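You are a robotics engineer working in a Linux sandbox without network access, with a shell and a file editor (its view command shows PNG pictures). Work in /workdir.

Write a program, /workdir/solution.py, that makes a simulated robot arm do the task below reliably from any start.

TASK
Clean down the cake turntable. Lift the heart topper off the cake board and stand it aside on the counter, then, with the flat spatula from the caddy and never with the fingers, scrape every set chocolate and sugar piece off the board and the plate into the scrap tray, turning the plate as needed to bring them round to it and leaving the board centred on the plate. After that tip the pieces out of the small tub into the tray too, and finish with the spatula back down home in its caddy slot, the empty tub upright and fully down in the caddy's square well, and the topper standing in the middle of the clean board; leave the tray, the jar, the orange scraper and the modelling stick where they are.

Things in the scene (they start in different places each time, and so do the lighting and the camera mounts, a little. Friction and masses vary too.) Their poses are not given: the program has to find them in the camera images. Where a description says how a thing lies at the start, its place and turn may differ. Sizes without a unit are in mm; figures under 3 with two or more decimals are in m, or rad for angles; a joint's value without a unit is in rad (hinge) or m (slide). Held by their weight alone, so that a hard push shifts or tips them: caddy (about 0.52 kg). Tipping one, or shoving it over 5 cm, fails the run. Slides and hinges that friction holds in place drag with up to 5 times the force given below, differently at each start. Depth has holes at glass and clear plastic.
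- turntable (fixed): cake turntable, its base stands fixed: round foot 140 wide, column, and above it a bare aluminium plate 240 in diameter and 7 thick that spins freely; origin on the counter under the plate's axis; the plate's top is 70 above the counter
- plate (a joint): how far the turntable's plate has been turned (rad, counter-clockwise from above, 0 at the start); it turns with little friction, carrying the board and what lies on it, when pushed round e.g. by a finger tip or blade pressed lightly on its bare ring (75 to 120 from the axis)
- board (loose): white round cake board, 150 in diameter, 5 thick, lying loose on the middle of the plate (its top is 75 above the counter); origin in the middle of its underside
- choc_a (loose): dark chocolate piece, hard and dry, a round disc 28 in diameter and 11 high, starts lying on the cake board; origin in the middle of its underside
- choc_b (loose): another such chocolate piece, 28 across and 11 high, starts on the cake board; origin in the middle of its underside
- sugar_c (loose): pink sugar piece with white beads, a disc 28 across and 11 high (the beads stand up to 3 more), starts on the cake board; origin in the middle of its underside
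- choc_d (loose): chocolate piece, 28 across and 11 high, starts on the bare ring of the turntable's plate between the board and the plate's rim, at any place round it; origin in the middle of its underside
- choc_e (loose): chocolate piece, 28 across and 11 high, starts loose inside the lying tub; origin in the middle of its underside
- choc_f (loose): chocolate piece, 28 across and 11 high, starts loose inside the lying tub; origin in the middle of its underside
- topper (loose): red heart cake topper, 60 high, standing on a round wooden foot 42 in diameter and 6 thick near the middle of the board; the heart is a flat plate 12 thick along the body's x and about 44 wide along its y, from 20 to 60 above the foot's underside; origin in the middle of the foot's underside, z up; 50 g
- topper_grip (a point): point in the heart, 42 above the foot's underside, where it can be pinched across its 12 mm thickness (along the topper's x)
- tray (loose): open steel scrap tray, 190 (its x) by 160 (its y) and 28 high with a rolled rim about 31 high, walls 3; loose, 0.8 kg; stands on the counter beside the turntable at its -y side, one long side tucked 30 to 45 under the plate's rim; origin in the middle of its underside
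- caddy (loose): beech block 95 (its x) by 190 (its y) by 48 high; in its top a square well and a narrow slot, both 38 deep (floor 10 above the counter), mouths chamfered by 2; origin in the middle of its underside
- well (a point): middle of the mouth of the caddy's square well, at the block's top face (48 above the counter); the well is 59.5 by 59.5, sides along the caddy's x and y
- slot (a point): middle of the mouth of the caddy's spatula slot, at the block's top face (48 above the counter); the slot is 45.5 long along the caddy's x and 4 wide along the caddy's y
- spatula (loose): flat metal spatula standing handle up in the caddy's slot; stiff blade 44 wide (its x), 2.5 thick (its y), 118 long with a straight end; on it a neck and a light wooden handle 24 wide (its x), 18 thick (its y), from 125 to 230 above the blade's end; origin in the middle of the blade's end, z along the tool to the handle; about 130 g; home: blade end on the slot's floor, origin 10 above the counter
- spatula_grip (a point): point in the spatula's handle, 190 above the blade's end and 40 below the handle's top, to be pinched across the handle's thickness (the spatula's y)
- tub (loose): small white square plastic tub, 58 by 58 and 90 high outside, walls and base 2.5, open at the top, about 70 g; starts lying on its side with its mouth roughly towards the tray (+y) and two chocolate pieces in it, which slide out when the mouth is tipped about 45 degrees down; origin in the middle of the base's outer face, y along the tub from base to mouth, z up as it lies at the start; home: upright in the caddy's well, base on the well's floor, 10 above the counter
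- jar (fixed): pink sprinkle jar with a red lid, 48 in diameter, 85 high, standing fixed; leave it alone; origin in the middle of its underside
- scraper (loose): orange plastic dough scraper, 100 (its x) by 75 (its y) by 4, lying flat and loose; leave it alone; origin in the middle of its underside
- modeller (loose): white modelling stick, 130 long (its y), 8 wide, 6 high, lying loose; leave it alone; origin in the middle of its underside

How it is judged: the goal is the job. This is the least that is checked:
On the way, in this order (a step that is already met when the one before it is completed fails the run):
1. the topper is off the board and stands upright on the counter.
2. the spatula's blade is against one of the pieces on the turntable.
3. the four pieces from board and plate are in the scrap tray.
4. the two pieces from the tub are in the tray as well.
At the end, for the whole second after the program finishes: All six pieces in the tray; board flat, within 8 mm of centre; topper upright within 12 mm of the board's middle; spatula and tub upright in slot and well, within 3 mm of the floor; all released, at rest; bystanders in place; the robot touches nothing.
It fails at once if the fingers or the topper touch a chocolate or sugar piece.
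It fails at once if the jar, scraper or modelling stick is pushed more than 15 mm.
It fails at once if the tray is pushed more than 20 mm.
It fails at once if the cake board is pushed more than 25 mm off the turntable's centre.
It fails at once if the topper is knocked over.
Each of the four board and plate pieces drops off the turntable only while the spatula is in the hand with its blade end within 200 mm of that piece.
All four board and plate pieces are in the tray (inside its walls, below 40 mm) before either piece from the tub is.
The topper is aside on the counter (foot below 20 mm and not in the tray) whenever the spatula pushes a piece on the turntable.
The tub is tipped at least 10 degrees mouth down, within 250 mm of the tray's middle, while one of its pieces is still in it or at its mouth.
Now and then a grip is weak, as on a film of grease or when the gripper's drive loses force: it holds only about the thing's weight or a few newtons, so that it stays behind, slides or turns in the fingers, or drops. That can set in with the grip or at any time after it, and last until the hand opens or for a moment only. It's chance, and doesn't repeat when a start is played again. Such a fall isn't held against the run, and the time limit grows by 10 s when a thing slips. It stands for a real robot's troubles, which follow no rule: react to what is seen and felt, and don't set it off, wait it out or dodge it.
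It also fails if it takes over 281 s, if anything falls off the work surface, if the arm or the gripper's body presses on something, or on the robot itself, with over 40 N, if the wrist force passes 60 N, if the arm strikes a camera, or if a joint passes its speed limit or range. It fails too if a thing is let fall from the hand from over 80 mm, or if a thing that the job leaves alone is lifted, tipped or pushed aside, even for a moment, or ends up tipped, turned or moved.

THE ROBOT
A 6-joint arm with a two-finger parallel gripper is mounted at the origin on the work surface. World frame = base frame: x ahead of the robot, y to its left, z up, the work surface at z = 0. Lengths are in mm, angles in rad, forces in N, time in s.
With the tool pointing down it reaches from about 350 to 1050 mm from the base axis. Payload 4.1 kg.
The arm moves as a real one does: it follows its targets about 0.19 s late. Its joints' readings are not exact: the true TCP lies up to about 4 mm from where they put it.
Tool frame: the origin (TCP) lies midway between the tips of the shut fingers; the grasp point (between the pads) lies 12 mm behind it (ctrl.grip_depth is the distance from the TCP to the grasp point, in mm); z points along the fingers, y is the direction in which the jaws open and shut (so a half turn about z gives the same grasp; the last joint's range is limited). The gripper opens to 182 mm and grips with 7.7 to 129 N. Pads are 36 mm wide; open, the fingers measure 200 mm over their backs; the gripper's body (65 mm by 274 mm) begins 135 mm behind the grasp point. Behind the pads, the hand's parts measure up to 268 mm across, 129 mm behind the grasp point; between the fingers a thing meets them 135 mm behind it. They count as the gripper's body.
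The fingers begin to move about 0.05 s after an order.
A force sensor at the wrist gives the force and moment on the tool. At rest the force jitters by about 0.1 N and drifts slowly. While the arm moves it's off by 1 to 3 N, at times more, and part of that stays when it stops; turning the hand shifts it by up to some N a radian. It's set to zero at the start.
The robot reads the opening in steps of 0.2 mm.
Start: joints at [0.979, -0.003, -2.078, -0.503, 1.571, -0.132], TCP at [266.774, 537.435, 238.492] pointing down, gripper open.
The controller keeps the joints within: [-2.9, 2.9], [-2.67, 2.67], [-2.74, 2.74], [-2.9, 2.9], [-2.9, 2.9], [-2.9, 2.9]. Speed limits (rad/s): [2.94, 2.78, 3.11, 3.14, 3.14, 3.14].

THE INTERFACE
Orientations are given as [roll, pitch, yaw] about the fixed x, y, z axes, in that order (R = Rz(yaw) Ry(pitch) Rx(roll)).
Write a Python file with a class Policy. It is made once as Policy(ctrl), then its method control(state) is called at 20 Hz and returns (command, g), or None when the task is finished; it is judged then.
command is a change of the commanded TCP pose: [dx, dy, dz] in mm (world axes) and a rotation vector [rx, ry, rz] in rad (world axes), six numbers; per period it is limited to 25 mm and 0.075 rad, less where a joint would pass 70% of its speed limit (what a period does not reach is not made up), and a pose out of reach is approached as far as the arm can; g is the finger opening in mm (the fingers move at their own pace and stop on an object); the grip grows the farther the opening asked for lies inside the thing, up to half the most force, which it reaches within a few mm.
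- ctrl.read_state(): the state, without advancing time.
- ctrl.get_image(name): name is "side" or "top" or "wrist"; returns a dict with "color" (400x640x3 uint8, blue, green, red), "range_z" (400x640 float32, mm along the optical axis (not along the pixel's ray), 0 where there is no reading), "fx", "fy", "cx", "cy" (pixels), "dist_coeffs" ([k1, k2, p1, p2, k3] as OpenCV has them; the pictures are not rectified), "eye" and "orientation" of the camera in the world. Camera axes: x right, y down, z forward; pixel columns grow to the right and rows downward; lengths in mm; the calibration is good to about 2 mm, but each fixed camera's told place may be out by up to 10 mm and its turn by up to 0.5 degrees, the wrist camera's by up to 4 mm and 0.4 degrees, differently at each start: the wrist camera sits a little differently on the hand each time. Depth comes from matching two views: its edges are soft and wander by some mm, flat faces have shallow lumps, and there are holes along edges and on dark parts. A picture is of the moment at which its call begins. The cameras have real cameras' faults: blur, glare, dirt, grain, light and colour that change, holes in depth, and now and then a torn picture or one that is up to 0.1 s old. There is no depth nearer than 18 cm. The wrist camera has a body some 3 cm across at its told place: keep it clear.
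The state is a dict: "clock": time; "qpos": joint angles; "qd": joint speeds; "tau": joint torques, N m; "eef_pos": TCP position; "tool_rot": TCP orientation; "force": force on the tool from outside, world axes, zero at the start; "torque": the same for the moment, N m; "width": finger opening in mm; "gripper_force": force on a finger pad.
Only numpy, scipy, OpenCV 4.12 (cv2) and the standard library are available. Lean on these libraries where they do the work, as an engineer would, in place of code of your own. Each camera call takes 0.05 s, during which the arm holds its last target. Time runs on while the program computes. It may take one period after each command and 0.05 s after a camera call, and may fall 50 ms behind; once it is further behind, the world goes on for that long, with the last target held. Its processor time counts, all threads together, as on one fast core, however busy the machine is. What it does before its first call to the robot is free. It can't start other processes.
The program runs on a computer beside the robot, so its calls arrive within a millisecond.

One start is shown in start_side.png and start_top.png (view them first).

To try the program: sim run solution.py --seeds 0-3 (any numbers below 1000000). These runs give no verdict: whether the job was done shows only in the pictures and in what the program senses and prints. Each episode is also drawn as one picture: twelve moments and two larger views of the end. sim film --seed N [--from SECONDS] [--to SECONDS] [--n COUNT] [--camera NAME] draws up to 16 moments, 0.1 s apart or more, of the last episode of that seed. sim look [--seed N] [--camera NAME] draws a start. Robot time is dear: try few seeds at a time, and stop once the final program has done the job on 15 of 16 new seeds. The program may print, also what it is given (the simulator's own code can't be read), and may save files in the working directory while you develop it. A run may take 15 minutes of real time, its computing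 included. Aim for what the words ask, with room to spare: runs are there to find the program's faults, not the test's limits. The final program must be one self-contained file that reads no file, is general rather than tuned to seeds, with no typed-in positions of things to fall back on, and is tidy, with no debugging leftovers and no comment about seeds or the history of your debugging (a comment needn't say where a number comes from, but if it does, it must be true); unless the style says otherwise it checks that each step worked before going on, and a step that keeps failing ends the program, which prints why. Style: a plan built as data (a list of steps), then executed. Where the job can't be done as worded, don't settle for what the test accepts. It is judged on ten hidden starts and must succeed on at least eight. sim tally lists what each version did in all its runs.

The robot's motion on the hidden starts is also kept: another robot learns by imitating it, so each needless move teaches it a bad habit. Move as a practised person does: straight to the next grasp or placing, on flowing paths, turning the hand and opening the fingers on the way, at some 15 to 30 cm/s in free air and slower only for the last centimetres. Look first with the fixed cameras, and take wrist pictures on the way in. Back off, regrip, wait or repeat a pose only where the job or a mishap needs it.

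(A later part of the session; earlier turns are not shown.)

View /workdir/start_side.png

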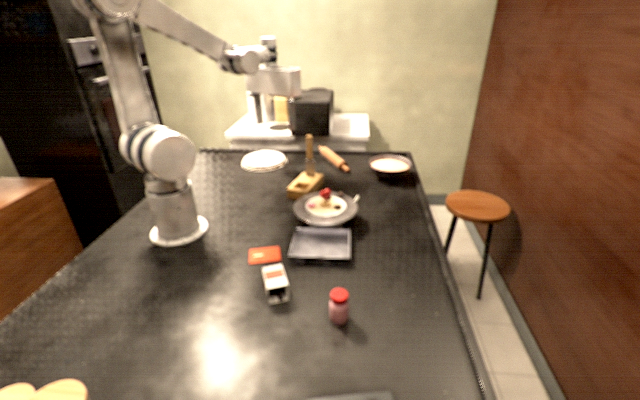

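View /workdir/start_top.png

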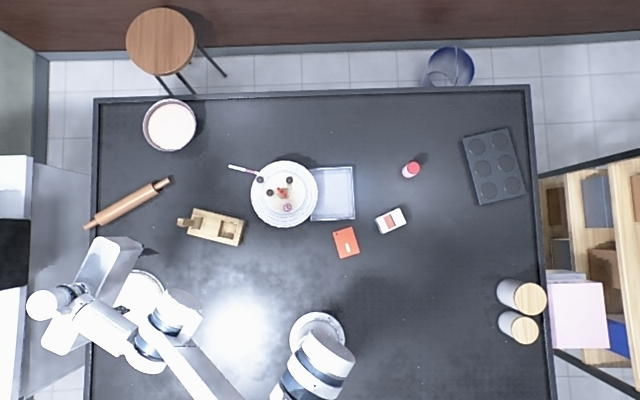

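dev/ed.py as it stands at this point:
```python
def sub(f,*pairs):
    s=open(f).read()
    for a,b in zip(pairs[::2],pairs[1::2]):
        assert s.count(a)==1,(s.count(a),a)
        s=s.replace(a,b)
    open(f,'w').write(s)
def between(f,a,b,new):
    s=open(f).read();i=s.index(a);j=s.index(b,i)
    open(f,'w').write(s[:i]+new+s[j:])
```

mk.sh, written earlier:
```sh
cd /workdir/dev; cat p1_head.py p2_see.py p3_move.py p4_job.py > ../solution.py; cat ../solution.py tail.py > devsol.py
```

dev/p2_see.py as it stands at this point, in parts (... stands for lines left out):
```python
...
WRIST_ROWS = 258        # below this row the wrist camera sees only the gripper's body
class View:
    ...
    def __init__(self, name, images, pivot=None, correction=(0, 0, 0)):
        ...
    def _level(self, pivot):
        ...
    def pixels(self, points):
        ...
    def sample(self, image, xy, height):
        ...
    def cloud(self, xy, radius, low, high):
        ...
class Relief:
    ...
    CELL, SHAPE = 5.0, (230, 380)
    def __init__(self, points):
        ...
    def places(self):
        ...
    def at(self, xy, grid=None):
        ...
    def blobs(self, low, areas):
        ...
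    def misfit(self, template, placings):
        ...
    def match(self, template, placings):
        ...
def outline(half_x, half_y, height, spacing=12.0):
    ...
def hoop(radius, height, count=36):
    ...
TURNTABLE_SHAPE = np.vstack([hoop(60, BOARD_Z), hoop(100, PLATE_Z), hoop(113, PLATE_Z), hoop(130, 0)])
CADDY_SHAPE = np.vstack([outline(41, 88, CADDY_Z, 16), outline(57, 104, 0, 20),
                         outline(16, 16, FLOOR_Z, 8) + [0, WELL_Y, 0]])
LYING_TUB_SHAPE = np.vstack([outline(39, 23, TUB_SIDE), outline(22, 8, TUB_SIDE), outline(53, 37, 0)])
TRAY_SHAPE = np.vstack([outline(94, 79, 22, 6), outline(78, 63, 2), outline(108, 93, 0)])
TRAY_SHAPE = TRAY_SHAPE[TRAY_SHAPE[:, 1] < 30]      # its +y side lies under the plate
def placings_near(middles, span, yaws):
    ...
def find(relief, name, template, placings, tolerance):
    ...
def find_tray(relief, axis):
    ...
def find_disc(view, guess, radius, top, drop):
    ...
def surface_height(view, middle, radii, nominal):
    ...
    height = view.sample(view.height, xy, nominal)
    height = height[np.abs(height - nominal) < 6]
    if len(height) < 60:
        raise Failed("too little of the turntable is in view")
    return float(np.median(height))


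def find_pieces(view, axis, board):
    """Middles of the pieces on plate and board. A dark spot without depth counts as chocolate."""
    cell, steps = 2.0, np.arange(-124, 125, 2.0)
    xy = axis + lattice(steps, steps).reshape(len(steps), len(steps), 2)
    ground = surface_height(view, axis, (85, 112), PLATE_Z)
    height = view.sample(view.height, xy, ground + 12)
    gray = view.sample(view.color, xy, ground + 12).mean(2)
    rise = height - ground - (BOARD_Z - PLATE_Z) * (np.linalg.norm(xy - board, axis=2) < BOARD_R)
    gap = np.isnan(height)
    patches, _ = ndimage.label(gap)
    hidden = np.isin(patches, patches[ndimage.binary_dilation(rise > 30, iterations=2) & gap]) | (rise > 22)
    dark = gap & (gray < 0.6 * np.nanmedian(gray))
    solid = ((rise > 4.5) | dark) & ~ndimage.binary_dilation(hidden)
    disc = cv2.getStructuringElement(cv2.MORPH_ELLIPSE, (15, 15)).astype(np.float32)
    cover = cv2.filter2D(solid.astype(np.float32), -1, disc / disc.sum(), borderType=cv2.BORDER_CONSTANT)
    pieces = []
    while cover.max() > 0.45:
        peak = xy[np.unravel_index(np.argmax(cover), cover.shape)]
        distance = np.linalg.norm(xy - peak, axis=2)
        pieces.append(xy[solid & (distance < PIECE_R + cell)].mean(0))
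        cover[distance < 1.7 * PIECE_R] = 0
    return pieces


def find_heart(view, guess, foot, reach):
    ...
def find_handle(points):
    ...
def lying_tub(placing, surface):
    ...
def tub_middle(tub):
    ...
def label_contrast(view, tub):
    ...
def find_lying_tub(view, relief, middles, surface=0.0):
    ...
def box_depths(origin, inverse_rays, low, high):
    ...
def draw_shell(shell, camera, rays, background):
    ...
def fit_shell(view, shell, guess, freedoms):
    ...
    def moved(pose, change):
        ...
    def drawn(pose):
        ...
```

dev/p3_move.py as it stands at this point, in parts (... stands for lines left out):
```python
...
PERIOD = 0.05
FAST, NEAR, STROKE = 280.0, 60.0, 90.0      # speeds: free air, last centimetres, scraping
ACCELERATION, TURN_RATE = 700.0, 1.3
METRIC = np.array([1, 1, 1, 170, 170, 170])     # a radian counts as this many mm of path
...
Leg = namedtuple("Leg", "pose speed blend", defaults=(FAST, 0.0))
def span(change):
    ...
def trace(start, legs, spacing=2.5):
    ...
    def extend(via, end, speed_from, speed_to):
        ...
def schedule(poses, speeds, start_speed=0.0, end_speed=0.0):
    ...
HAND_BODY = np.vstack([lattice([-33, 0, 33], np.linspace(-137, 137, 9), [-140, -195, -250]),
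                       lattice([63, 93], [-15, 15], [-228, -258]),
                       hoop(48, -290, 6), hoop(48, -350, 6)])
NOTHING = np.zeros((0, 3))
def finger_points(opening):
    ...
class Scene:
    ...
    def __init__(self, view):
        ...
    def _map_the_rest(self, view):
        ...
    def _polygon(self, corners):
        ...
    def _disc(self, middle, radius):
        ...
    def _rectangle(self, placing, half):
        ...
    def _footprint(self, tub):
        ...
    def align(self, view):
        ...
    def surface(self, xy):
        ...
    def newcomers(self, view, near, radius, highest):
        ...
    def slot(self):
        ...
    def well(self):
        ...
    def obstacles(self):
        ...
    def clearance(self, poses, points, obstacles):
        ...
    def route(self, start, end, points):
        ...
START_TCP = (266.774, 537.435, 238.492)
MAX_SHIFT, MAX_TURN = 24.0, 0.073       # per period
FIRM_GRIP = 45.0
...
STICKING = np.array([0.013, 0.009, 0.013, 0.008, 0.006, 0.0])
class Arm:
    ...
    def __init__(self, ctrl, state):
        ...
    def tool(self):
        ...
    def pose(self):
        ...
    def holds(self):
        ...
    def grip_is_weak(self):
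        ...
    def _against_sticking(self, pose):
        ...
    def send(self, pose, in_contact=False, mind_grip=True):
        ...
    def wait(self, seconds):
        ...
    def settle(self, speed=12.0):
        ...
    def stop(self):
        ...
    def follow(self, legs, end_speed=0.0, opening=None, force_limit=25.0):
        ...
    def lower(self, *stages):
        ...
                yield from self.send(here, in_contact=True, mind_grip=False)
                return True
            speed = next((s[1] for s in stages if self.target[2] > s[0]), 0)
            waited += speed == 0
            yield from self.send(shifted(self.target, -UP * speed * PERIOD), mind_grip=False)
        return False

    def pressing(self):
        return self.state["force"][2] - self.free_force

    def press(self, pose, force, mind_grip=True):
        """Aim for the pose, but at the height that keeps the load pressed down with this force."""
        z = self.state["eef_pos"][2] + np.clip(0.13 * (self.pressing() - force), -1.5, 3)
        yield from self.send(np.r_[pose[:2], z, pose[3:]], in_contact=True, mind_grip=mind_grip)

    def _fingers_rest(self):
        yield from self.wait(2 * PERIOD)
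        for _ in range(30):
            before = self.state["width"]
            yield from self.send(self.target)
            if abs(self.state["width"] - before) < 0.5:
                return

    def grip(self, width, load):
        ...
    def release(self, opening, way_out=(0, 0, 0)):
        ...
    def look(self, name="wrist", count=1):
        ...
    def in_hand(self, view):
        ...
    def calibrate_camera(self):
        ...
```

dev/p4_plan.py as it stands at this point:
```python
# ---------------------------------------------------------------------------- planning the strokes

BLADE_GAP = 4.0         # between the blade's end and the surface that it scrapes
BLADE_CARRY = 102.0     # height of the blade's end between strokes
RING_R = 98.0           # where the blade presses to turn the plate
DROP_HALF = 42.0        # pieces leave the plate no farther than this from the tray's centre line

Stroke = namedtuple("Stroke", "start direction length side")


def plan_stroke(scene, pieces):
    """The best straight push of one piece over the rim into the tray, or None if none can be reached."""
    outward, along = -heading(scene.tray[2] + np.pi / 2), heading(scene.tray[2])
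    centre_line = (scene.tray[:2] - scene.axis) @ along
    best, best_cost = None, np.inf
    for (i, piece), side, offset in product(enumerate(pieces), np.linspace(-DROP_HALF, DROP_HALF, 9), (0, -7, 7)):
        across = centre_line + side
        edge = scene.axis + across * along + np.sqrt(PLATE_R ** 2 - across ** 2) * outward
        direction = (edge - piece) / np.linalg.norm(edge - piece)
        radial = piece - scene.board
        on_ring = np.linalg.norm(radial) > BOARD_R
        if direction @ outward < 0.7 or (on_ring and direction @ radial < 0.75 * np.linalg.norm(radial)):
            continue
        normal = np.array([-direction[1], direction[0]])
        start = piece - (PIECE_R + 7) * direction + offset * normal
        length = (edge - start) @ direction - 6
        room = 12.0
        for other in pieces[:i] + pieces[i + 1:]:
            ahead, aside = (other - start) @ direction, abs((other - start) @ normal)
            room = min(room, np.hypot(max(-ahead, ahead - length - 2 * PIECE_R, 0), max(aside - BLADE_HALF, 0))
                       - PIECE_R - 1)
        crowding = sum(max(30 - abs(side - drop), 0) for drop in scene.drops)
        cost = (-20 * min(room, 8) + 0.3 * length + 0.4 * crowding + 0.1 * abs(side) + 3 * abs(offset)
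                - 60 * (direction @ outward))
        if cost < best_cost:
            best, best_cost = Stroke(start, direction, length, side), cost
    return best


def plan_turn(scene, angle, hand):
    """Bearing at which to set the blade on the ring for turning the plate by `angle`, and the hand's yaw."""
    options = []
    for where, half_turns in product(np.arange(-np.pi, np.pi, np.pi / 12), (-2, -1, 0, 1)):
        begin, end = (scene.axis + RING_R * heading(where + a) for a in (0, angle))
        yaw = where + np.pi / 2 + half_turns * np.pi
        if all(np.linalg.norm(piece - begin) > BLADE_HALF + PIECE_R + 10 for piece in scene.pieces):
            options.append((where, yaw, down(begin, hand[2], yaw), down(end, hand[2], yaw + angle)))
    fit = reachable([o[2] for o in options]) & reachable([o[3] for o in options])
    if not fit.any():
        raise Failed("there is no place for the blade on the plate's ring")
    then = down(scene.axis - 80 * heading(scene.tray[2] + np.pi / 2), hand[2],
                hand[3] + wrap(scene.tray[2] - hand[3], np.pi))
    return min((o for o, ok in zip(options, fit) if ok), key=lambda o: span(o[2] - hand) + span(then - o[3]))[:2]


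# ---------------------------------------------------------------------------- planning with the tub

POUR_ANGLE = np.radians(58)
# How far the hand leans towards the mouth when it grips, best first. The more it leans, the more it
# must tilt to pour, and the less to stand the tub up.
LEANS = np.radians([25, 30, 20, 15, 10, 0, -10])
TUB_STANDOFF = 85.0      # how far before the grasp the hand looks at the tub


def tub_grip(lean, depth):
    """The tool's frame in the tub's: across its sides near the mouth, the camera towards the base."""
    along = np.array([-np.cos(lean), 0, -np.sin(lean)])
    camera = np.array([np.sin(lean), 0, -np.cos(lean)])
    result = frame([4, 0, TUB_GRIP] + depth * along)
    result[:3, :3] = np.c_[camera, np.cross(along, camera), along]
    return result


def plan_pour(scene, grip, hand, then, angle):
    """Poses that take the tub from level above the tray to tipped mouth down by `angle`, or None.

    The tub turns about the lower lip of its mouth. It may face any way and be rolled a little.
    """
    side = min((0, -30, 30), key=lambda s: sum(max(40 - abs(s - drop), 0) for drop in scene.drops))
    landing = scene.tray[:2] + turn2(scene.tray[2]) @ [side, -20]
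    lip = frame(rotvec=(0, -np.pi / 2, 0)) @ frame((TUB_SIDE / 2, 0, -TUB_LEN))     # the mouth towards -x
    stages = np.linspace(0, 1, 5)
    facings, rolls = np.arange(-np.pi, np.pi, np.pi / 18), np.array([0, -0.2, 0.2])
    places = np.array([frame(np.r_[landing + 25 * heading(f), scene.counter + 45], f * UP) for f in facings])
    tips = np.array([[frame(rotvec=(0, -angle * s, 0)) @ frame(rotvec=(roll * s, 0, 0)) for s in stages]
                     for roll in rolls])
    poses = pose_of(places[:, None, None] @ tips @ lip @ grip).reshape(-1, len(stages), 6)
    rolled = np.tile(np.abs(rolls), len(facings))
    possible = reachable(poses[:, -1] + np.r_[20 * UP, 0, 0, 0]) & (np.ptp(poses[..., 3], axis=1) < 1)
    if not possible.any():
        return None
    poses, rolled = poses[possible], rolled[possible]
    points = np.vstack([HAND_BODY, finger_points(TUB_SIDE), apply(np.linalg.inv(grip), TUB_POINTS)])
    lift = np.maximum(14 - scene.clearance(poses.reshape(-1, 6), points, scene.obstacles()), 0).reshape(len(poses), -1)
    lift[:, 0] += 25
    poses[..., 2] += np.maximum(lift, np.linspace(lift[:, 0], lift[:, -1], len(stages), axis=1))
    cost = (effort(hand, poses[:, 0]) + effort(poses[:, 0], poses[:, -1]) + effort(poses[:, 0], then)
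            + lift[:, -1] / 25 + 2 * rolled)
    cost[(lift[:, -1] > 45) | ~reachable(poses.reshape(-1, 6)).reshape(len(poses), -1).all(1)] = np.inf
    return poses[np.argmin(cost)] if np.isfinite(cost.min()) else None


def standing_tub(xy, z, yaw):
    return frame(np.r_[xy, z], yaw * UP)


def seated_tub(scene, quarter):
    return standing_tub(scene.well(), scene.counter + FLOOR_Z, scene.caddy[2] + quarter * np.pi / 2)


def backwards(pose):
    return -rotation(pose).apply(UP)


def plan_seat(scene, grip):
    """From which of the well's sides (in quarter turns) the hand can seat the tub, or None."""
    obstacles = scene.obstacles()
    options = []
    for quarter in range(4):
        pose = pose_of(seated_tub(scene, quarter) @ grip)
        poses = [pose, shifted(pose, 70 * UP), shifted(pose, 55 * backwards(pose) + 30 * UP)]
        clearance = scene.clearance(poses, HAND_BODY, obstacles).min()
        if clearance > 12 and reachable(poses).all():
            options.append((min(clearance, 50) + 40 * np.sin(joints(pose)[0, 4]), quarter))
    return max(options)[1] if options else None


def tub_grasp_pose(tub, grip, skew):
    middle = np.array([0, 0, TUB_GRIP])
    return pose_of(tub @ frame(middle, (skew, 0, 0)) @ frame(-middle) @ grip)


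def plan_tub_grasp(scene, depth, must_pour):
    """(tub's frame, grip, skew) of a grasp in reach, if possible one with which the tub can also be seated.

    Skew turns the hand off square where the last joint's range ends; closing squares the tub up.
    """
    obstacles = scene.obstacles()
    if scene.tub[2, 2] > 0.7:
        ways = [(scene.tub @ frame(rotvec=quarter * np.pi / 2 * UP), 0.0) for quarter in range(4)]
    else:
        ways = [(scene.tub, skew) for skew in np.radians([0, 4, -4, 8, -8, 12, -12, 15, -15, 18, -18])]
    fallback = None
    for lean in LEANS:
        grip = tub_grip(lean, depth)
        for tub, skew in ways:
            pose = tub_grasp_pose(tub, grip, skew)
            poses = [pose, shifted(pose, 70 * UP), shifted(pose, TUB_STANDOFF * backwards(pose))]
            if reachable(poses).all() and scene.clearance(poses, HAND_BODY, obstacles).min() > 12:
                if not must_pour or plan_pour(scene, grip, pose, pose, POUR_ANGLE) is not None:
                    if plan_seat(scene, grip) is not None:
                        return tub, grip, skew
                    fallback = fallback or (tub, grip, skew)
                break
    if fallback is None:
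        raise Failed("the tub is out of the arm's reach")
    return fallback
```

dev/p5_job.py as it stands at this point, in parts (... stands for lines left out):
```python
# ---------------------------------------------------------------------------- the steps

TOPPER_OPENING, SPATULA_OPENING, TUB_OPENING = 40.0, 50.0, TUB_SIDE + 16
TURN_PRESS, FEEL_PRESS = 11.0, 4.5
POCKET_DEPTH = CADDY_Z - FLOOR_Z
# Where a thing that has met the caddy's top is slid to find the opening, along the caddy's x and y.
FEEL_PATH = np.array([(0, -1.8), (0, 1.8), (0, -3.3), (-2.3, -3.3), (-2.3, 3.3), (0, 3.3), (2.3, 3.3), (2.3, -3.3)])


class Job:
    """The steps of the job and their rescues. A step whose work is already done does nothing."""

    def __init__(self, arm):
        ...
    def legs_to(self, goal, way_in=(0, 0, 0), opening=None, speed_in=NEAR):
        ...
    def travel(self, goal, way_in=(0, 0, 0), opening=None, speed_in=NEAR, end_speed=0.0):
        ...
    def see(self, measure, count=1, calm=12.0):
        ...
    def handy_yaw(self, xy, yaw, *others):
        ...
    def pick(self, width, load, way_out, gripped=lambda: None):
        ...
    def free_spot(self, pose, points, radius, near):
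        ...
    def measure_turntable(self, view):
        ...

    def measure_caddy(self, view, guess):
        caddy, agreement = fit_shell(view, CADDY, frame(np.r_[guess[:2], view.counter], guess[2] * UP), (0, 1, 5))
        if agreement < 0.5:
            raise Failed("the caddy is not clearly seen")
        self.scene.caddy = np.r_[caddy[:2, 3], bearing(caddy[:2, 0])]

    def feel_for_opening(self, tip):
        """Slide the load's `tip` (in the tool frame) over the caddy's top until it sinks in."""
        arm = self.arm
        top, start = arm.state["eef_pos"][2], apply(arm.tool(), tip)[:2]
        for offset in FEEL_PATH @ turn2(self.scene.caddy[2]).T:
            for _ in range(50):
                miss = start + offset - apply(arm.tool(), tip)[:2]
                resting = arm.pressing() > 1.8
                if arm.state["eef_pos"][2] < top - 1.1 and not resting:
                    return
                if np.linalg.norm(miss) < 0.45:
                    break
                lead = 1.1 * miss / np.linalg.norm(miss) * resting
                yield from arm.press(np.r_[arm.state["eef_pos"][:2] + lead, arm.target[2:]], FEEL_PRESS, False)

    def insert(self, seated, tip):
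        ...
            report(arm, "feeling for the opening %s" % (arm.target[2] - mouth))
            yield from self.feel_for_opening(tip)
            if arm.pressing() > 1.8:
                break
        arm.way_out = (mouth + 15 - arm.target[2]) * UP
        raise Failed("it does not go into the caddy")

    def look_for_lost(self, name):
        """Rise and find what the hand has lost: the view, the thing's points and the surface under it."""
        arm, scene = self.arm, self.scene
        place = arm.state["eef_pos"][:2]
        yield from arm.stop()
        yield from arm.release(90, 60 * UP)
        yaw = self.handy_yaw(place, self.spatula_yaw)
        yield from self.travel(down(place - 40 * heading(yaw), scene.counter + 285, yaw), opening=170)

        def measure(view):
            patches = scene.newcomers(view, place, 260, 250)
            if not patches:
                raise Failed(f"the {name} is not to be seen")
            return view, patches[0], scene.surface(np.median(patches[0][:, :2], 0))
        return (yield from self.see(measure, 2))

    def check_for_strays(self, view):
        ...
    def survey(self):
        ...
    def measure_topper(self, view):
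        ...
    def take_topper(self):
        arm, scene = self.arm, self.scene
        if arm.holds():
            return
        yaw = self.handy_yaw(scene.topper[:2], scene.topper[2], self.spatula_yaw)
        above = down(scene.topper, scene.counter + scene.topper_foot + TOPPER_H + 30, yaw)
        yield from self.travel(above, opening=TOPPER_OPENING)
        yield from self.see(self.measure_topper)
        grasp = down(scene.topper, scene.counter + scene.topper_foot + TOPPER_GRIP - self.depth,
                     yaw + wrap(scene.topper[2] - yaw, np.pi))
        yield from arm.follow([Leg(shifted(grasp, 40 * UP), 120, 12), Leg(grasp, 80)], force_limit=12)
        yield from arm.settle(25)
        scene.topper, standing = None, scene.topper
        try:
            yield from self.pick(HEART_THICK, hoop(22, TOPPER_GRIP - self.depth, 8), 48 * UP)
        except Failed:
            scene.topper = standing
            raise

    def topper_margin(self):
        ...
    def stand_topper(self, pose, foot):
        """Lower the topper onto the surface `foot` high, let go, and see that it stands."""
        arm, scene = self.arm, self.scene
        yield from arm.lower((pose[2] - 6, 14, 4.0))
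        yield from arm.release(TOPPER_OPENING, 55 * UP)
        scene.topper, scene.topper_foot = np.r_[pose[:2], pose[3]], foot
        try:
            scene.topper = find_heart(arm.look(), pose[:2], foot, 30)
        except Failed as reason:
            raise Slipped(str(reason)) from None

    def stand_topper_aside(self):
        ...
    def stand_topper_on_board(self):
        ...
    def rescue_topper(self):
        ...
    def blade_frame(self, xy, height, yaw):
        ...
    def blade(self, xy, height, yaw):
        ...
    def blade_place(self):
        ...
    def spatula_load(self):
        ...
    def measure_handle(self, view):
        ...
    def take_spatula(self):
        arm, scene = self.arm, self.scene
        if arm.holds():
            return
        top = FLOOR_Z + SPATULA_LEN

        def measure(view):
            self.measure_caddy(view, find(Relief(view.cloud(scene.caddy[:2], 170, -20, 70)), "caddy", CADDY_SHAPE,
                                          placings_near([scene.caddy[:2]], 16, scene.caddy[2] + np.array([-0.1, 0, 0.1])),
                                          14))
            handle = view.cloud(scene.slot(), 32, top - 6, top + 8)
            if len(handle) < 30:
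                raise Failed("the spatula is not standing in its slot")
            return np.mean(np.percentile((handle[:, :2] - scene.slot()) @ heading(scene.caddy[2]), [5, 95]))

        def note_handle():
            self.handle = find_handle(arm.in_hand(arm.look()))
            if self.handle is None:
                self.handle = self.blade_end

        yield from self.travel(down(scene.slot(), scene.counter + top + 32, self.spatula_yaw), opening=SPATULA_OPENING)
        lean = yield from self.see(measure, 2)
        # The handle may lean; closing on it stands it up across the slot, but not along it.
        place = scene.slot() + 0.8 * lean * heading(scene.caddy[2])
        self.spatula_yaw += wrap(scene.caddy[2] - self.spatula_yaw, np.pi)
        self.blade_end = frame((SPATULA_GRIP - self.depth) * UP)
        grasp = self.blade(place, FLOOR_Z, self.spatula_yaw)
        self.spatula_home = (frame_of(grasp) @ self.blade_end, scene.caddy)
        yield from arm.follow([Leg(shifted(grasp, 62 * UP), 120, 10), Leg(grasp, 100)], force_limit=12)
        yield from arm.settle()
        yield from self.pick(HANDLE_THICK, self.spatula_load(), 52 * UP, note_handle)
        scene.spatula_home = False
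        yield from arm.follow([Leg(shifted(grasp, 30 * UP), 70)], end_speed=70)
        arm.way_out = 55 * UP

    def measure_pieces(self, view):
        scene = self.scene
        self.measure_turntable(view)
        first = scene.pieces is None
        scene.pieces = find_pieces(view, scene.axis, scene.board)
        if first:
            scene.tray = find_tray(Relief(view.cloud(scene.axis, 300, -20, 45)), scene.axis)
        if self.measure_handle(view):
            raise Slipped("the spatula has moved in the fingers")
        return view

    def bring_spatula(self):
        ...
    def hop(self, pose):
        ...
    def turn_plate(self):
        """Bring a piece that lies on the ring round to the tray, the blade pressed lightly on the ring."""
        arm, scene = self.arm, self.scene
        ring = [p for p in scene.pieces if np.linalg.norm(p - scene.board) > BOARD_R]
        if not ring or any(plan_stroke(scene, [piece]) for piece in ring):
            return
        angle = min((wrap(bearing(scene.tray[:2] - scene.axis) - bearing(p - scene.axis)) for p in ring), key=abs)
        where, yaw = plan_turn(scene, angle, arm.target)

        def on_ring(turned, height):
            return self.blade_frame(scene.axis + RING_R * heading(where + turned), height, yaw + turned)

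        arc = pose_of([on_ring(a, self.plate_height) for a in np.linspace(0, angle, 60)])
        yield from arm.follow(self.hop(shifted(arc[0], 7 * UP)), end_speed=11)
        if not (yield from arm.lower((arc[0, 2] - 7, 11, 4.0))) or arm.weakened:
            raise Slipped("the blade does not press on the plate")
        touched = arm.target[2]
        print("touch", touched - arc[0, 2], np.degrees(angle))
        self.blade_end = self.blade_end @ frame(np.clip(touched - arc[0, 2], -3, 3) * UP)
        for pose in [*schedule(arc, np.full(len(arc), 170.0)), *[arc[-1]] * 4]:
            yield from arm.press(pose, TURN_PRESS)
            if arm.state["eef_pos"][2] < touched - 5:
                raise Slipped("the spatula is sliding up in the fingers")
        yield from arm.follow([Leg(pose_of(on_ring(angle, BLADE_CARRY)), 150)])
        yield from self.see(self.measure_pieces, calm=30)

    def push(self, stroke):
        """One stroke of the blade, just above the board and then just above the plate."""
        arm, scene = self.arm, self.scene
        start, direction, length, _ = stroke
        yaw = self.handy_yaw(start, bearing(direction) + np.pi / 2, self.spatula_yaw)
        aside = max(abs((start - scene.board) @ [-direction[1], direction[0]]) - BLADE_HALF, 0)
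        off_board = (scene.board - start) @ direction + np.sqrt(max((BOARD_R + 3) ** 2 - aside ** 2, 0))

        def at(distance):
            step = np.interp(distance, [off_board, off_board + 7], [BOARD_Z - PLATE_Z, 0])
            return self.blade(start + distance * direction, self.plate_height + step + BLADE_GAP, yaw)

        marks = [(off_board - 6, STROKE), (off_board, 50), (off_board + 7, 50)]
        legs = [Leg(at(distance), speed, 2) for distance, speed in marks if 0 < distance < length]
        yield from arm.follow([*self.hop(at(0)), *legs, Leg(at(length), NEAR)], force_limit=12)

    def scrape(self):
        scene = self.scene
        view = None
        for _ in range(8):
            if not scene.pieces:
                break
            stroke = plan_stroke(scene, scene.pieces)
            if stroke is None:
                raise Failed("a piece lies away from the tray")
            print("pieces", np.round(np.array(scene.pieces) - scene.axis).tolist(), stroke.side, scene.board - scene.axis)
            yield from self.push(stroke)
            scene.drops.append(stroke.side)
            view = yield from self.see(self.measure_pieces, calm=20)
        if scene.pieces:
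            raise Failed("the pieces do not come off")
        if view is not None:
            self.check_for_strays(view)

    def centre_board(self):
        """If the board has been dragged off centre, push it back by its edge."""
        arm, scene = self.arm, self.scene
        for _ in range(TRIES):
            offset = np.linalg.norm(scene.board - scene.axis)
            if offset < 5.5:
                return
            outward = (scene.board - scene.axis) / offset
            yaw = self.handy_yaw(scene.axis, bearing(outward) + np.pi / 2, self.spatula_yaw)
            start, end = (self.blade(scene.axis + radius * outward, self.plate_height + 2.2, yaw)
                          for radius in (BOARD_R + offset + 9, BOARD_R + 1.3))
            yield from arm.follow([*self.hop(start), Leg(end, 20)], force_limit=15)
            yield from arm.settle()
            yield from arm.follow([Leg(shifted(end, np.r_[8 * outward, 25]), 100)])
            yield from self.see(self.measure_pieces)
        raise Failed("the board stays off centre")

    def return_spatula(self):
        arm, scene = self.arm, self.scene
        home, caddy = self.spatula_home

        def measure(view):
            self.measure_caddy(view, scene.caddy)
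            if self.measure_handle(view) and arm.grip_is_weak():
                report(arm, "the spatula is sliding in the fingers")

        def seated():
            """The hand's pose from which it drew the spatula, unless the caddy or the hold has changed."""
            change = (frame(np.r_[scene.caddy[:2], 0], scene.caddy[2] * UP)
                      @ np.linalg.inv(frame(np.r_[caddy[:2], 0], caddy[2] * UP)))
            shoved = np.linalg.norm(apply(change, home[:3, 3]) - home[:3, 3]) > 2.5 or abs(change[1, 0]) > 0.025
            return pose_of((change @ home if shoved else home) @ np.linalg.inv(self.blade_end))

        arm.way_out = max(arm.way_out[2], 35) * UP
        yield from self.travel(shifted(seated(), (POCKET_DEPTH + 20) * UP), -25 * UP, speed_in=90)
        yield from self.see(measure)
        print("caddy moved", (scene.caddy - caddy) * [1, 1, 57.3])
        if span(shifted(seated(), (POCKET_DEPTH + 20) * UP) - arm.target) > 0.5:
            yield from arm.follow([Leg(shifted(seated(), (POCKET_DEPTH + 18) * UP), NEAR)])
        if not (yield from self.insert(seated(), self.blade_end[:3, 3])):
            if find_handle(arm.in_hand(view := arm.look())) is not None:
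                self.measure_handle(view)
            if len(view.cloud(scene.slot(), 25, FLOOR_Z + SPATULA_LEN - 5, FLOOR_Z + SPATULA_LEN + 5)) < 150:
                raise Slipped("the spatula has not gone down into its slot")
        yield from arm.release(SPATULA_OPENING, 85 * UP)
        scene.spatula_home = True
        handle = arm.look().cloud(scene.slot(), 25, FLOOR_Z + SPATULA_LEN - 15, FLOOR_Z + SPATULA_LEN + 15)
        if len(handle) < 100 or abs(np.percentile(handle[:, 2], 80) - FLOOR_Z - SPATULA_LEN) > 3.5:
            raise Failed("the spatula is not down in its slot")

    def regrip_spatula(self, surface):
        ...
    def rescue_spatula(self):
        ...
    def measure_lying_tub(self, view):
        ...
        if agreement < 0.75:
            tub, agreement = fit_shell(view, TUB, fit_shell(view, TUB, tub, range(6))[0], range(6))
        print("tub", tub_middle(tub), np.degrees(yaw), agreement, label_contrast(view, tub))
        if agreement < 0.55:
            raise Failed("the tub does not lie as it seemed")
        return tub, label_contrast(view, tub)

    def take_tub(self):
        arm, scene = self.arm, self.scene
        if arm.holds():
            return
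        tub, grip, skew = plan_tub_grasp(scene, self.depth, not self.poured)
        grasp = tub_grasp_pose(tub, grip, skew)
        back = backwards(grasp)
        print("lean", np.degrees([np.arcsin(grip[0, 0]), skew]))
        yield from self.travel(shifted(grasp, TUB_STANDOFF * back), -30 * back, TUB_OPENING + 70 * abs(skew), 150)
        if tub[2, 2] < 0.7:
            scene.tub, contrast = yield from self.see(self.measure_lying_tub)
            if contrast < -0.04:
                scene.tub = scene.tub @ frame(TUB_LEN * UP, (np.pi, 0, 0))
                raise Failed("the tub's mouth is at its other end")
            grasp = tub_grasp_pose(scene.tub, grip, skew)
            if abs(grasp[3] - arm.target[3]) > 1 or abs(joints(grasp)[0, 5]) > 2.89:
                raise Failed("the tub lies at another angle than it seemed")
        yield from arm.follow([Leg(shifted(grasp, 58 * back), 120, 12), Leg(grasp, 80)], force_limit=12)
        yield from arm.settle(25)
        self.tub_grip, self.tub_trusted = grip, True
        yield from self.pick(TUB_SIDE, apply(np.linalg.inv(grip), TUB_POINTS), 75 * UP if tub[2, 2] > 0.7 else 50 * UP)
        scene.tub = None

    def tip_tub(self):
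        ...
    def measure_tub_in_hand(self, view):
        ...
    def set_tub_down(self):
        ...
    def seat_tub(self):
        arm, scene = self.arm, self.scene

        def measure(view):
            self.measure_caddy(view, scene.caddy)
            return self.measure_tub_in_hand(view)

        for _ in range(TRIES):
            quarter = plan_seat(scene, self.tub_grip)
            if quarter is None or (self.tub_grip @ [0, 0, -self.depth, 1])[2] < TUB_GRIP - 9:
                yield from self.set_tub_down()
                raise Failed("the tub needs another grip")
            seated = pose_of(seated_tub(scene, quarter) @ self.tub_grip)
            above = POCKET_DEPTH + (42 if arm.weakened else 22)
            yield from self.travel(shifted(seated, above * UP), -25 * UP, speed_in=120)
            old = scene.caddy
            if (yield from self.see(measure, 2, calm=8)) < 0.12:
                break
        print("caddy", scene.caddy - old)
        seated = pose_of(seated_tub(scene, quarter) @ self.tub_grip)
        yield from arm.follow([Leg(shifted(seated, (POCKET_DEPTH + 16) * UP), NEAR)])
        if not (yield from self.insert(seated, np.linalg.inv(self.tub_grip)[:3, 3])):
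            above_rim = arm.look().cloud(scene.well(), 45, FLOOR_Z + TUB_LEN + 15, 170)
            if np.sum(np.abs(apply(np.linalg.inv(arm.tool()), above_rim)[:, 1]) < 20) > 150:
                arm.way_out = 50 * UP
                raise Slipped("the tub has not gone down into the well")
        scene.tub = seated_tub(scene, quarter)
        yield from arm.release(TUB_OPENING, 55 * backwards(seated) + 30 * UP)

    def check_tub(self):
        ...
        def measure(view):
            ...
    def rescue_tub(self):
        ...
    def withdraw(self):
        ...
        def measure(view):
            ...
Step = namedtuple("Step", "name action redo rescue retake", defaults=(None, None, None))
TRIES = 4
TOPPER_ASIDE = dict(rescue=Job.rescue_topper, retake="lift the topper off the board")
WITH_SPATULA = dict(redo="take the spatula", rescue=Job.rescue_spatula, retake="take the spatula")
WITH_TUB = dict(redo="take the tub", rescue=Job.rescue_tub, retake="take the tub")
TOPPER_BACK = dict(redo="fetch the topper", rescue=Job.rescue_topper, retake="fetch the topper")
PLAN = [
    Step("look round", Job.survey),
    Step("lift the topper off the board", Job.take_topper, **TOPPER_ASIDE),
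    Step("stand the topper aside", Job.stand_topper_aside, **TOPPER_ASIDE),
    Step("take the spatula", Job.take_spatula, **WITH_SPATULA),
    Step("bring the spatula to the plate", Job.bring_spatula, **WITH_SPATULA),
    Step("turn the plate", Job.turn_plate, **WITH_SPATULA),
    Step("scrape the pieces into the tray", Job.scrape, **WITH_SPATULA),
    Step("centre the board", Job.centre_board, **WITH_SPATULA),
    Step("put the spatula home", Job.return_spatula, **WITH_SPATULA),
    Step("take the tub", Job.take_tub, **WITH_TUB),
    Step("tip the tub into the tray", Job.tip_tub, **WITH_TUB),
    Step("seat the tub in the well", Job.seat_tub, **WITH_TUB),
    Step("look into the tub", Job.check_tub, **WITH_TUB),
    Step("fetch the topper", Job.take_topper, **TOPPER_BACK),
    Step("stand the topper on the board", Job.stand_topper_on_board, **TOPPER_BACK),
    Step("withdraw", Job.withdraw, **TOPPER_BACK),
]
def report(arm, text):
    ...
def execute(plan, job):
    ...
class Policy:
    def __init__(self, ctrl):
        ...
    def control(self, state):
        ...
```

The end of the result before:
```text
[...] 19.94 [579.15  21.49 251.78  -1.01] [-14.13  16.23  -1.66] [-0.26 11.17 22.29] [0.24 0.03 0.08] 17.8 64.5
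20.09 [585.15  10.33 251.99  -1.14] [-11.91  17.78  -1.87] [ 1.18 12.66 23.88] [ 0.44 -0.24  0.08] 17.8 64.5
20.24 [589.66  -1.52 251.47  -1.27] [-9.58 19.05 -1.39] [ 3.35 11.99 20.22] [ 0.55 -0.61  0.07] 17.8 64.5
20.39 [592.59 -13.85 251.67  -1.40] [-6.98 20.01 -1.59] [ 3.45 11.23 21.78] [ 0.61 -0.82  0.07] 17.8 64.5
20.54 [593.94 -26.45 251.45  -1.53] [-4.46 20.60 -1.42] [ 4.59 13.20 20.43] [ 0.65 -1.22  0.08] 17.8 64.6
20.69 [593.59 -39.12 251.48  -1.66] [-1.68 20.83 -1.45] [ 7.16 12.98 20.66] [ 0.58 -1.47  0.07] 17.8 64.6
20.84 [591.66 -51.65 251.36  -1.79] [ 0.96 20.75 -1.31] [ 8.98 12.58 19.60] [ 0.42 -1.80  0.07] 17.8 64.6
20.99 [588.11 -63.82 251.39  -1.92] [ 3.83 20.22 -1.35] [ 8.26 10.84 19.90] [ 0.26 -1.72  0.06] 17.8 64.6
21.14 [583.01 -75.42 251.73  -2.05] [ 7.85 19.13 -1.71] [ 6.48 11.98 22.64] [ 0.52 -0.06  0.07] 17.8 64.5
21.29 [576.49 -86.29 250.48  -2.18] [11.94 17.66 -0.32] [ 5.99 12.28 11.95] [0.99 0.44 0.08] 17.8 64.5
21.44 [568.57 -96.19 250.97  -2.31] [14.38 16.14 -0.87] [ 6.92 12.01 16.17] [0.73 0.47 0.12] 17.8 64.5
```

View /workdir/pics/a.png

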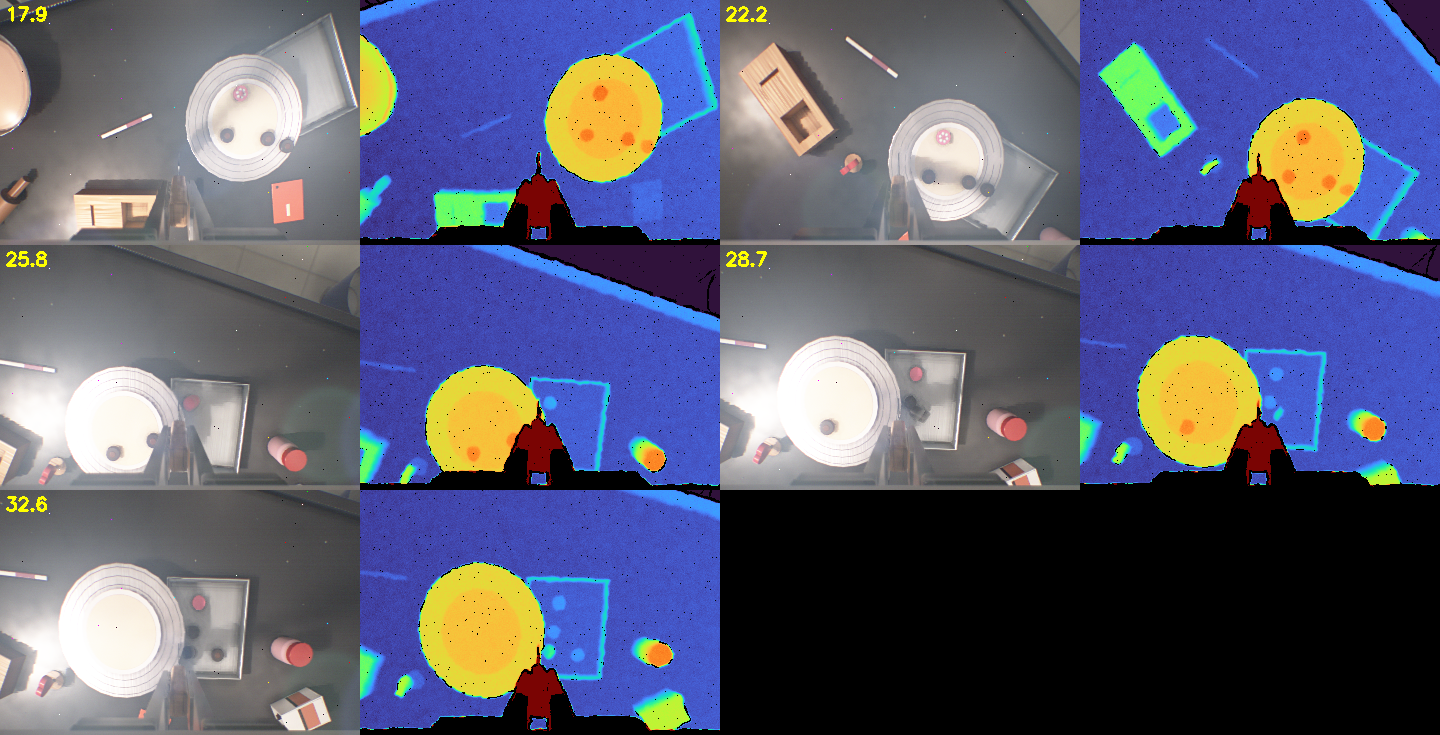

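```bash
cd /workdir/dev; python3 - <<'E'
from ed import *
sub('p2_see.py','''def find_pieces(view, axis, board):
    """Middles of the pieces on plate and board. A dark spot without depth counts as chocolate."""''','''def find_pieces(view, axis, board, expected):
    """Middles of the pieces on plate and board; an expected piece is kept where the hand hides it.

    A dark spot without depth counts as chocolate.
    """''','''    pieces = []
    while cover''','''    pieces = [p for p in expected if hidden[np.linalg.norm(xy - p, axis=2) < PIECE_R + 4].mean() > 0.12]
    for piece in pieces:
        cover[np.linalg.norm(xy - piece, axis=2) < 1.7 * PIECE_R] = 0
    while cover''')
between('p3_move.py','    def pressing(self)','    def _fingers_rest','''    def press_along(self, poses, force):
        """Follow the poses, but at the height that keeps the load pressed down with this force."""
        trim, start = 0.0, self.state["eef_pos"][2]
        for pose in poses:
            excess = self.state["force"][2] - self.free_force - force
            trim = np.clip(trim + 0.035 * excess, -3, 6)
            z = self.state["eef_pos"][2] + np.clip(0.15 * excess, -1.5, 3) + trim
            yield from self.send(np.r_[pose[:2], z, pose[3:]], in_contact=True)
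            if self.state["eef_pos"][2] < start - 5:
                raise Slipped("the load is sliding up in the fingers")

''')
sub('p4_plan.py','"start direction length side"','"piece start direction length side"','Stroke(start,','Stroke(i, start,',
'''def plan_turn(''','''def slot_middle(places, bearings):
    """Where the blade has most play in the slot, from the moments with which its walls bore on it there.

    Both are given along the caddy's x and y, the places from where the spatula was gripped.
    """
    play, stiffness = 0.75, 0.9     # mm each way; N m per mm beyond that
    middles = np.arange(-2.5, 2.51, 0.05)[:, None, None]
    offset = np.asarray(places) - middles
    misfit = np.asarray(bearings) + stiffness * (offset - np.clip(offset, -play, play))
    weight = np.exp(-np.log1p((misfit / 0.12) ** 2).sum(1) / 2 - middles[:, 0] ** 2 / 2)
    return np.sum(weight * middles[:, 0], 0) / weight.sum(0)


def plan_turn(''',
'''    Skew turns the hand off square where the last joint's range ends; closing squares the tub up.
''','''    Skew is the angle by which the hand must be off square because the arm's range ends there.
''','[0, 4, -4, 8, -8, 12, -12, 15, -15, 18, -18]','[0, 7, -7, 12, -12, 18, -18]',
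'''            poses = [pose, shifted(pose, 70 * UP), shifted(pose, TUB_STANDOFF * backwards(pose))]
''','''            poses = [pose, shifted(pose, 70 * UP), shifted(pose, TUB_STANDOFF * backwards(pose)),
                     tub_grasp_pose(tub, grip, 2.2 * skew)]
''')
sub('p5_job.py','TURN_PRESS, FEEL_PRESS = 11.0, 4.5','TURN_PRESS = 11.0')
between('p5_job.py','# Where a thing that has met','class Job','''# Where to try next when a thing meets the caddy's top, along the caddy's x and y.
SLOT_TAPS = np.array([(0, 0), (0, -1.1), (0, 1.1), (-1.6, 0), (1.8, -0.4), (0, -2.2), (0, 2.2), (-1.6, -1.2), (-1.6, 1.2)])
WELL_TAPS = np.array([(0, 0), (-1.8, 0), (1.8, 0), (0, -1.8), (0, 1.8)])


''')
between('p5_job.py','    def feel_for_opening','    def look_for_lost','''    def insert(self, seated, taps):
        """Lower the load into the caddy. True if it was felt to reach the floor, which is at the pose `seated`."""
        arm = self.arm
        floor, mouth = seated[2], seated[2] + POCKET_DEPTH
        for tried, tap in enumerate(taps @ turn2(self.scene.caddy[2]).T):
            if tried:
                report(arm, "it has met the caddy's rim; trying beside it %s %s" % (arm.target[2] - mouth, taps[tried]))
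                above = shifted(seated, np.r_[tap, POCKET_DEPTH + 7])
                yield from arm.follow([Leg(np.r_[arm.target[:2], above[2:]], NEAR, 2), Leg(above, NEAR)])
                yield from arm.settle()
            if not (yield from arm.lower((mouth + 9, 35, 6), (mouth - 5, 12, 6), (floor + 5, 40, 12), (floor - 6, 8, 4))):
                return False
            if arm.target[2] < floor + 3.5:
                return True
        arm.way_out = (mouth + 15 - arm.target[2]) * UP
        raise Failed("it does not go into the caddy")

''')
sub('p5_job.py','self.insert(seated(), self.blade_end[:3, 3])','self.insert(seated(), SLOT_TAPS)','self.insert(seated, np.linalg.inv(self.tub_grip)[:3, 3])','self.insert(seated, WELL_TAPS)',
'arm.lower((pose[2] - 6, 14, 4.0))','arm.lower((pose[2] + 2, 16, 4), (pose[2] - 0.3, 8, 4))',
'''            self.handle = find_handle(arm.in_hand(arm.look()))
            if self.handle is None:
                self.handle = self.blade_end
''','''            felt.clear()
            self.handle = find_handle(arm.in_hand(arm.look()))
            if self.handle is None:
                self.handle = self.blade_end

        def draw_out():
            yield from self.pick(HANDLE_THICK, self.spatula_load(), 75 * UP, note_handle)
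            scene.spatula_home = False
            yield from arm.follow([Leg(shifted(grasp, 34 * UP), 70)], end_speed=70)
''','''        self.spatula_home = (frame_of(grasp) @ self.blade_end, scene.caddy)
''','''        self.spatula_home = frame_of(grasp) @ self.blade_end, scene.caddy
''','''        yield from self.pick(HANDLE_THICK, self.spatula_load(), 52 * UP, note_handle)
        scene.spatula_home = False
        yield from arm.follow([Leg(shifted(grasp, 30 * UP), 70)], end_speed=70)
        arm.way_out = 55 * UP
''','''        felt, free, axes = [], arm.state["torque"], turn2(scene.caddy[2])
        for command in draw_out():
            yield command
            moment = arm.state["torque"] - free
            felt.append(np.r_[(self.blade_place()[:2] - place) @ axes, np.array([-moment[1], moment[0]]) @ axes])
        arm.way_out = 52 * UP
        middle = slot_middle(*np.split(np.array(felt), 2, axis=1))
        print("slot middle", middle)
        self.spatula_home[0][:2, 3] += axes @ middle
''','''        first = scene.pieces is None
        scene.pieces = find_pieces(view, scene.axis, scene.board)
''','''        first = scene.pieces is None
        scene.pieces = find_pieces(view, scene.axis, scene.board, scene.pieces or [])
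''','''        for pose in [*schedule(arc, np.full(len(arc), 170.0)), *[arc[-1]] * 4]:
            yield from arm.press(pose, TURN_PRESS)
            if arm.state["eef_pos"][2] < touched - 5:
                raise Slipped("the spatula is sliding up in the fingers")
''','''        yield from arm.press_along([*schedule(arc, np.full(len(arc), 170.0)), *[arc[-1]] * 4], TURN_PRESS)
        scene.pieces = [scene.axis + turn2(angle) @ (piece - scene.axis) for piece in scene.pieces]
''','start, direction, length, _ = stroke','_, start, direction, length, _ = stroke',
'''            scene.drops.append(stroke.side)
''','''            scene.drops.append(stroke.side)
            del scene.pieces[stroke.piece]
''','offset < 5.5','offset < 6',
'''        yield from arm.settle(25)
        self.tub_grip, self.tub_trusted = grip, True
''','''        yield from arm.settle(25)
        if skew:
            yield from self.swivel_tub(grip, skew)
        self.tub_grip, self.tub_trusted = grip, True
''','''    def take_tub(self):''','''    def swivel_tub(self, grip, skew):
        """With the hand off square, turn the tub on the counter until a square grasp is in range."""
        arm, scene = self.arm, self.scene
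        arm.opening = TUB_SIDE - 1
        yield from arm.wait(0.3)
        yield from arm.follow([Leg(tub_grasp_pose(scene.tub, grip, 2.2 * skew), 120)])
        yield from arm.settle(25)
        yield from arm.release(arm.state["width"] + 18, 70 * UP)
        scene.tub = frame_of(tub_grasp_pose(scene.tub, grip, 1.2 * skew)) @ np.linalg.inv(grip)
        scene.tub, _ = yield from self.see(self.measure_lying_tub, calm=25)
        yield from arm.follow([Leg(self.square_grasp(grip, 0.0), 120)])
        yield from arm.settle(25)

    def square_grasp(self, grip, skew):
        grasp = tub_grasp_pose(self.scene.tub, grip, skew)
        q = joints(grasp)[0]
        if abs(grasp[3] - self.arm.target[3]) > 1 or np.any((q < JOINT_LOW - 0.03) | (q > JOINT_HIGH + 0.03)):
            raise Failed("the tub lies at another angle than it seemed")
        return grasp

    def take_tub(self):''','''            grasp = tub_grasp_pose(scene.tub, grip, skew)
            if abs(grasp[3] - arm.target[3]) > 1 or abs(joints(grasp)[0, 5]) > 2.89:
                raise Failed("the tub lies at another angle than it seemed")
''','''            grasp = self.square_grasp(grip, skew)
''')
s=open('p5_job.py').read().replace('square_grasp','lying_grasp');open('p5_job.py','w').write(s)
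E
sh mk.sh; cd ..; time sim run dev/devsol.py --seeds 6-9 | grep -v "  handle\|^    pieces"
```

```text
seed 6: ran (75.03 s, 0.17 s of it while the program computed)
  peaks (forces smoothed over 0.04 s; joint_speed as a share of its limit): {'wrist_N': 47.48, 'joint_speed': 0.54}
  printed:
       0.0 s  look round
       0.4 s  lift the topper off the board
    board at start [-1.02  1.88]
       5.6 s  stand the topper aside
       6.4 s  could not stand the topper aside: the grip has gone weak
       6.4 s  lift the topper off the board
       6.4 s  stand the topper aside
      11.1 s  take the spatula
    slot middle [ 0.37 -0.13]
      16.0 s  bring the spatula to the plate
      18.0 s  turn the plate
    touch 0.4726072808836932 120.35439336169841
      23.6 s  scrape the pieces into the tray
      37.6 s  centre the board
      37.6 s  put the spatula home
    caddy moved [-0.26 -0.2   0.16]
      43.9 s  take the tub
    lean [20. 18.]
    tub [ 401.97 -279.84] -174.84337984382262 0.9541341653666147 0.16152897
    tub [ 402.68 -270.55] -154.59303676010467 0.9727800829875519 0.14032869
      52.6 s  tip the tub into the tray
    pour [ 649.06 -198.25   84.64    1.22    1.28   -0.47] [[-0.84  0.77 -1.51  0.43  2.61 -2.77]] 0
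      57.3 s  seat the tub in the well
    in hand 0.9113331251951295 0.0 [-0.    0.    1.    0.39 -0.28  1.26]
    caddy [ 1.29 -0.34  0.01]
      63.5 s  look into the tub
    in tub 342 [-0.66  0.08  0.6   1.17  1.88]
      65.7 s  fetch the topper
      69.0 s  stand the topper on the board
      72.5 s  withdraw
      73.6 s  board 1.4 mm off the plate's centre, topper 1.4 mm off the board's
      73.6 s  done
    LOG 223262_27725
seed 7: ran (68.54 s, 0.24 s of it while the program computed)
  peaks (forces smoothed over 0.04 s; joint_speed as a share of its limit): {'wrist_N': 14.19, 'joint_speed': 0.53}
  printed:
       0.0 s  look round
       0.4 s  lift the topper off the board
    board at start [3.28 2.  ]
       5.7 s  stand the topper aside
       9.1 s  take the spatula
      13.4 s  the grip has gone weak; gripping again
    slot middle [-0.59 -1.63]
      14.8 s  bring the spatula to the plate
      16.9 s  turn the plate
      16.9 s  scrape the pieces into the tray
      31.4 s  centre the board
      31.4 s  put the spatula home
    caddy moved [-0.04 -0.03  0.43]
      38.0 s  take the tub
    lean [25.  0.]
    tub [ 447.04 -391.57] -161.14968854019594 0.9609349983989753 0.2683578
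      44.7 s  tip the tub into the tray
    pour [ 598.08 -232.12   80.37    0.95    1.27   -0.72] [[-0.97  0.77 -1.59  0.53  2.68 -2.81]] 0
      49.4 s  seat the tub in the well
    in hand 0.9156315534763672 0.0 [-0.01 -0.    1.    1.28 -0.59  0.16]
    caddy [ 0.19 -1.06 -0.  ]
      56.1 s  look into the tub
    in tub 328 [-0.54  0.16  0.79  1.28  2.03]
      58.4 s  fetch the topper
      62.5 s  stand the topper on the board
      65.9 s  withdraw
      67.0 s  board 3.0 mm off the plate's centre, topper 1.3 mm off the board's
      67.0 s  done
    LOG 223262_27727
seed 8: ran (81.23 s, 0.23 s of it while the program computed)
  peaks (forces smoothed over 0.04 s; joint_speed as a share of its limit): {'wrist_N': 32.27, 'joint_speed': 0.54}
  printed:
       0.0 s  look round
       0.5 s  lift the topper off the board
    board at start [-0.48 -0.31]
       5.4 s  stand the topper aside
       9.0 s  take the spatula
    slot middle [ 0.35 -0.41]
      13.9 s  bring the spatula to the plate
      15.0 s  could not bring the spatula to the plate: the grip has gone weak
      20.6 s  take the spatula
      20.6 s  bring the spatula to the plate
      23.0 s  turn the plate
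    touch 0.8216699566583259 -168.65340527839138
      29.6 s  scrape the pieces into the tray
      44.1 s  centre the board
      44.1 s  put the spatula home
    caddy moved [ 0.22 -0.17  0.05]
      50.7 s  take the tub
    lean [25.  0.]
    tub [ 538.21 -392.91] 11.000789666511809 0.9625277865989202 0.25845736
      57.6 s  tip the tub into the tray
    pour [ 422.79 -232.87  113.66   -2.     -1.26    0.74] [[-0.07  0.57 -1.85  0.46  0.47  2.81]] 0
      62.2 s  seat the tub in the well
    in hand 0.9145106861642295 0.0 [ 0.01  0.    1.    0.15 -0.23  0.5 ]
    caddy [-0.44 -1.63  0.01]
      69.0 s  look into the tub
    in tub 341 [-0.88  0.06  0.53  1.1   1.77]
      71.4 s  fetch the topper
      75.1 s  stand the topper on the board
      78.6 s  withdraw
      79.8 s  board 1.8 mm off the plate's centre, topper 0.7 mm off the board's
      79.8 s  done
    LOG 223262_27726
seed 9: ran (70.34 s, 0.29 s of it while the program computed)
  peaks (forces smoothed over 0.04 s; joint_speed as a share of its limit): {'wrist_N': 19.27, 'joint_speed': 0.53}
  printed:
       0.0 s  look round
       0.5 s  lift the topper off the board
    board at start [ 2.61 -1.66]
       5.7 s  stand the topper aside
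       9.2 s  take the spatula
    slot middle [ 0.55 -0.24]
      14.1 s  bring the spatula to the plate
      16.0 s  turn the plate
    touch 0.6216353620097266 56.065680210469864
      20.3 s  scrape the pieces into the tray
      33.7 s  centre the board
      33.7 s  put the spatula home
    caddy moved [ 0.06 -0.28 -0.28]
      40.3 s  take the tub
    lean [25.  0.]
    tub [ 534.42 -377.09] 130.74896884885388 0.9582146248812915 0.1118421
      46.7 s  tip the tub into the tray
    pour [ 691.96 -133.14  107.14    1.22    1.36   -0.5 ] [[-0.74  0.79 -1.46  0.58  2.73 -2.85]] 0
      52.0 s  seat the tub in the well
    in hand 0.915319353289579 0.0 [-0.    0.    1.    0.96 -0.08 -0.22]
    caddy [-0.68 -0.92  0.01]
      58.7 s  look into the tub
    in tub 345 [-0.61  0.32  0.84  1.32  2.04]
      61.0 s  fetch the topper
      64.3 s  stand the topper on the board
      67.8 s  withdraw
      68.9 s  board 3.6 mm off the plate's centre, topper 1.2 mm off the board's
      68.9 s  done
    LOG 223262_27733
seed 6 drawn, picture: /workdir/pics/film_25_6.png
seed 7 drawn, picture: /workdir/pics/film_25_7.png
seed 8 drawn, picture: /workdir/pics/film_25_8.png
seed 9 drawn, picture: /workdir/pics/film_25_9.png
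4 run

real	2m47.973s
user	0m0.044s
sys	0m0.026s
```

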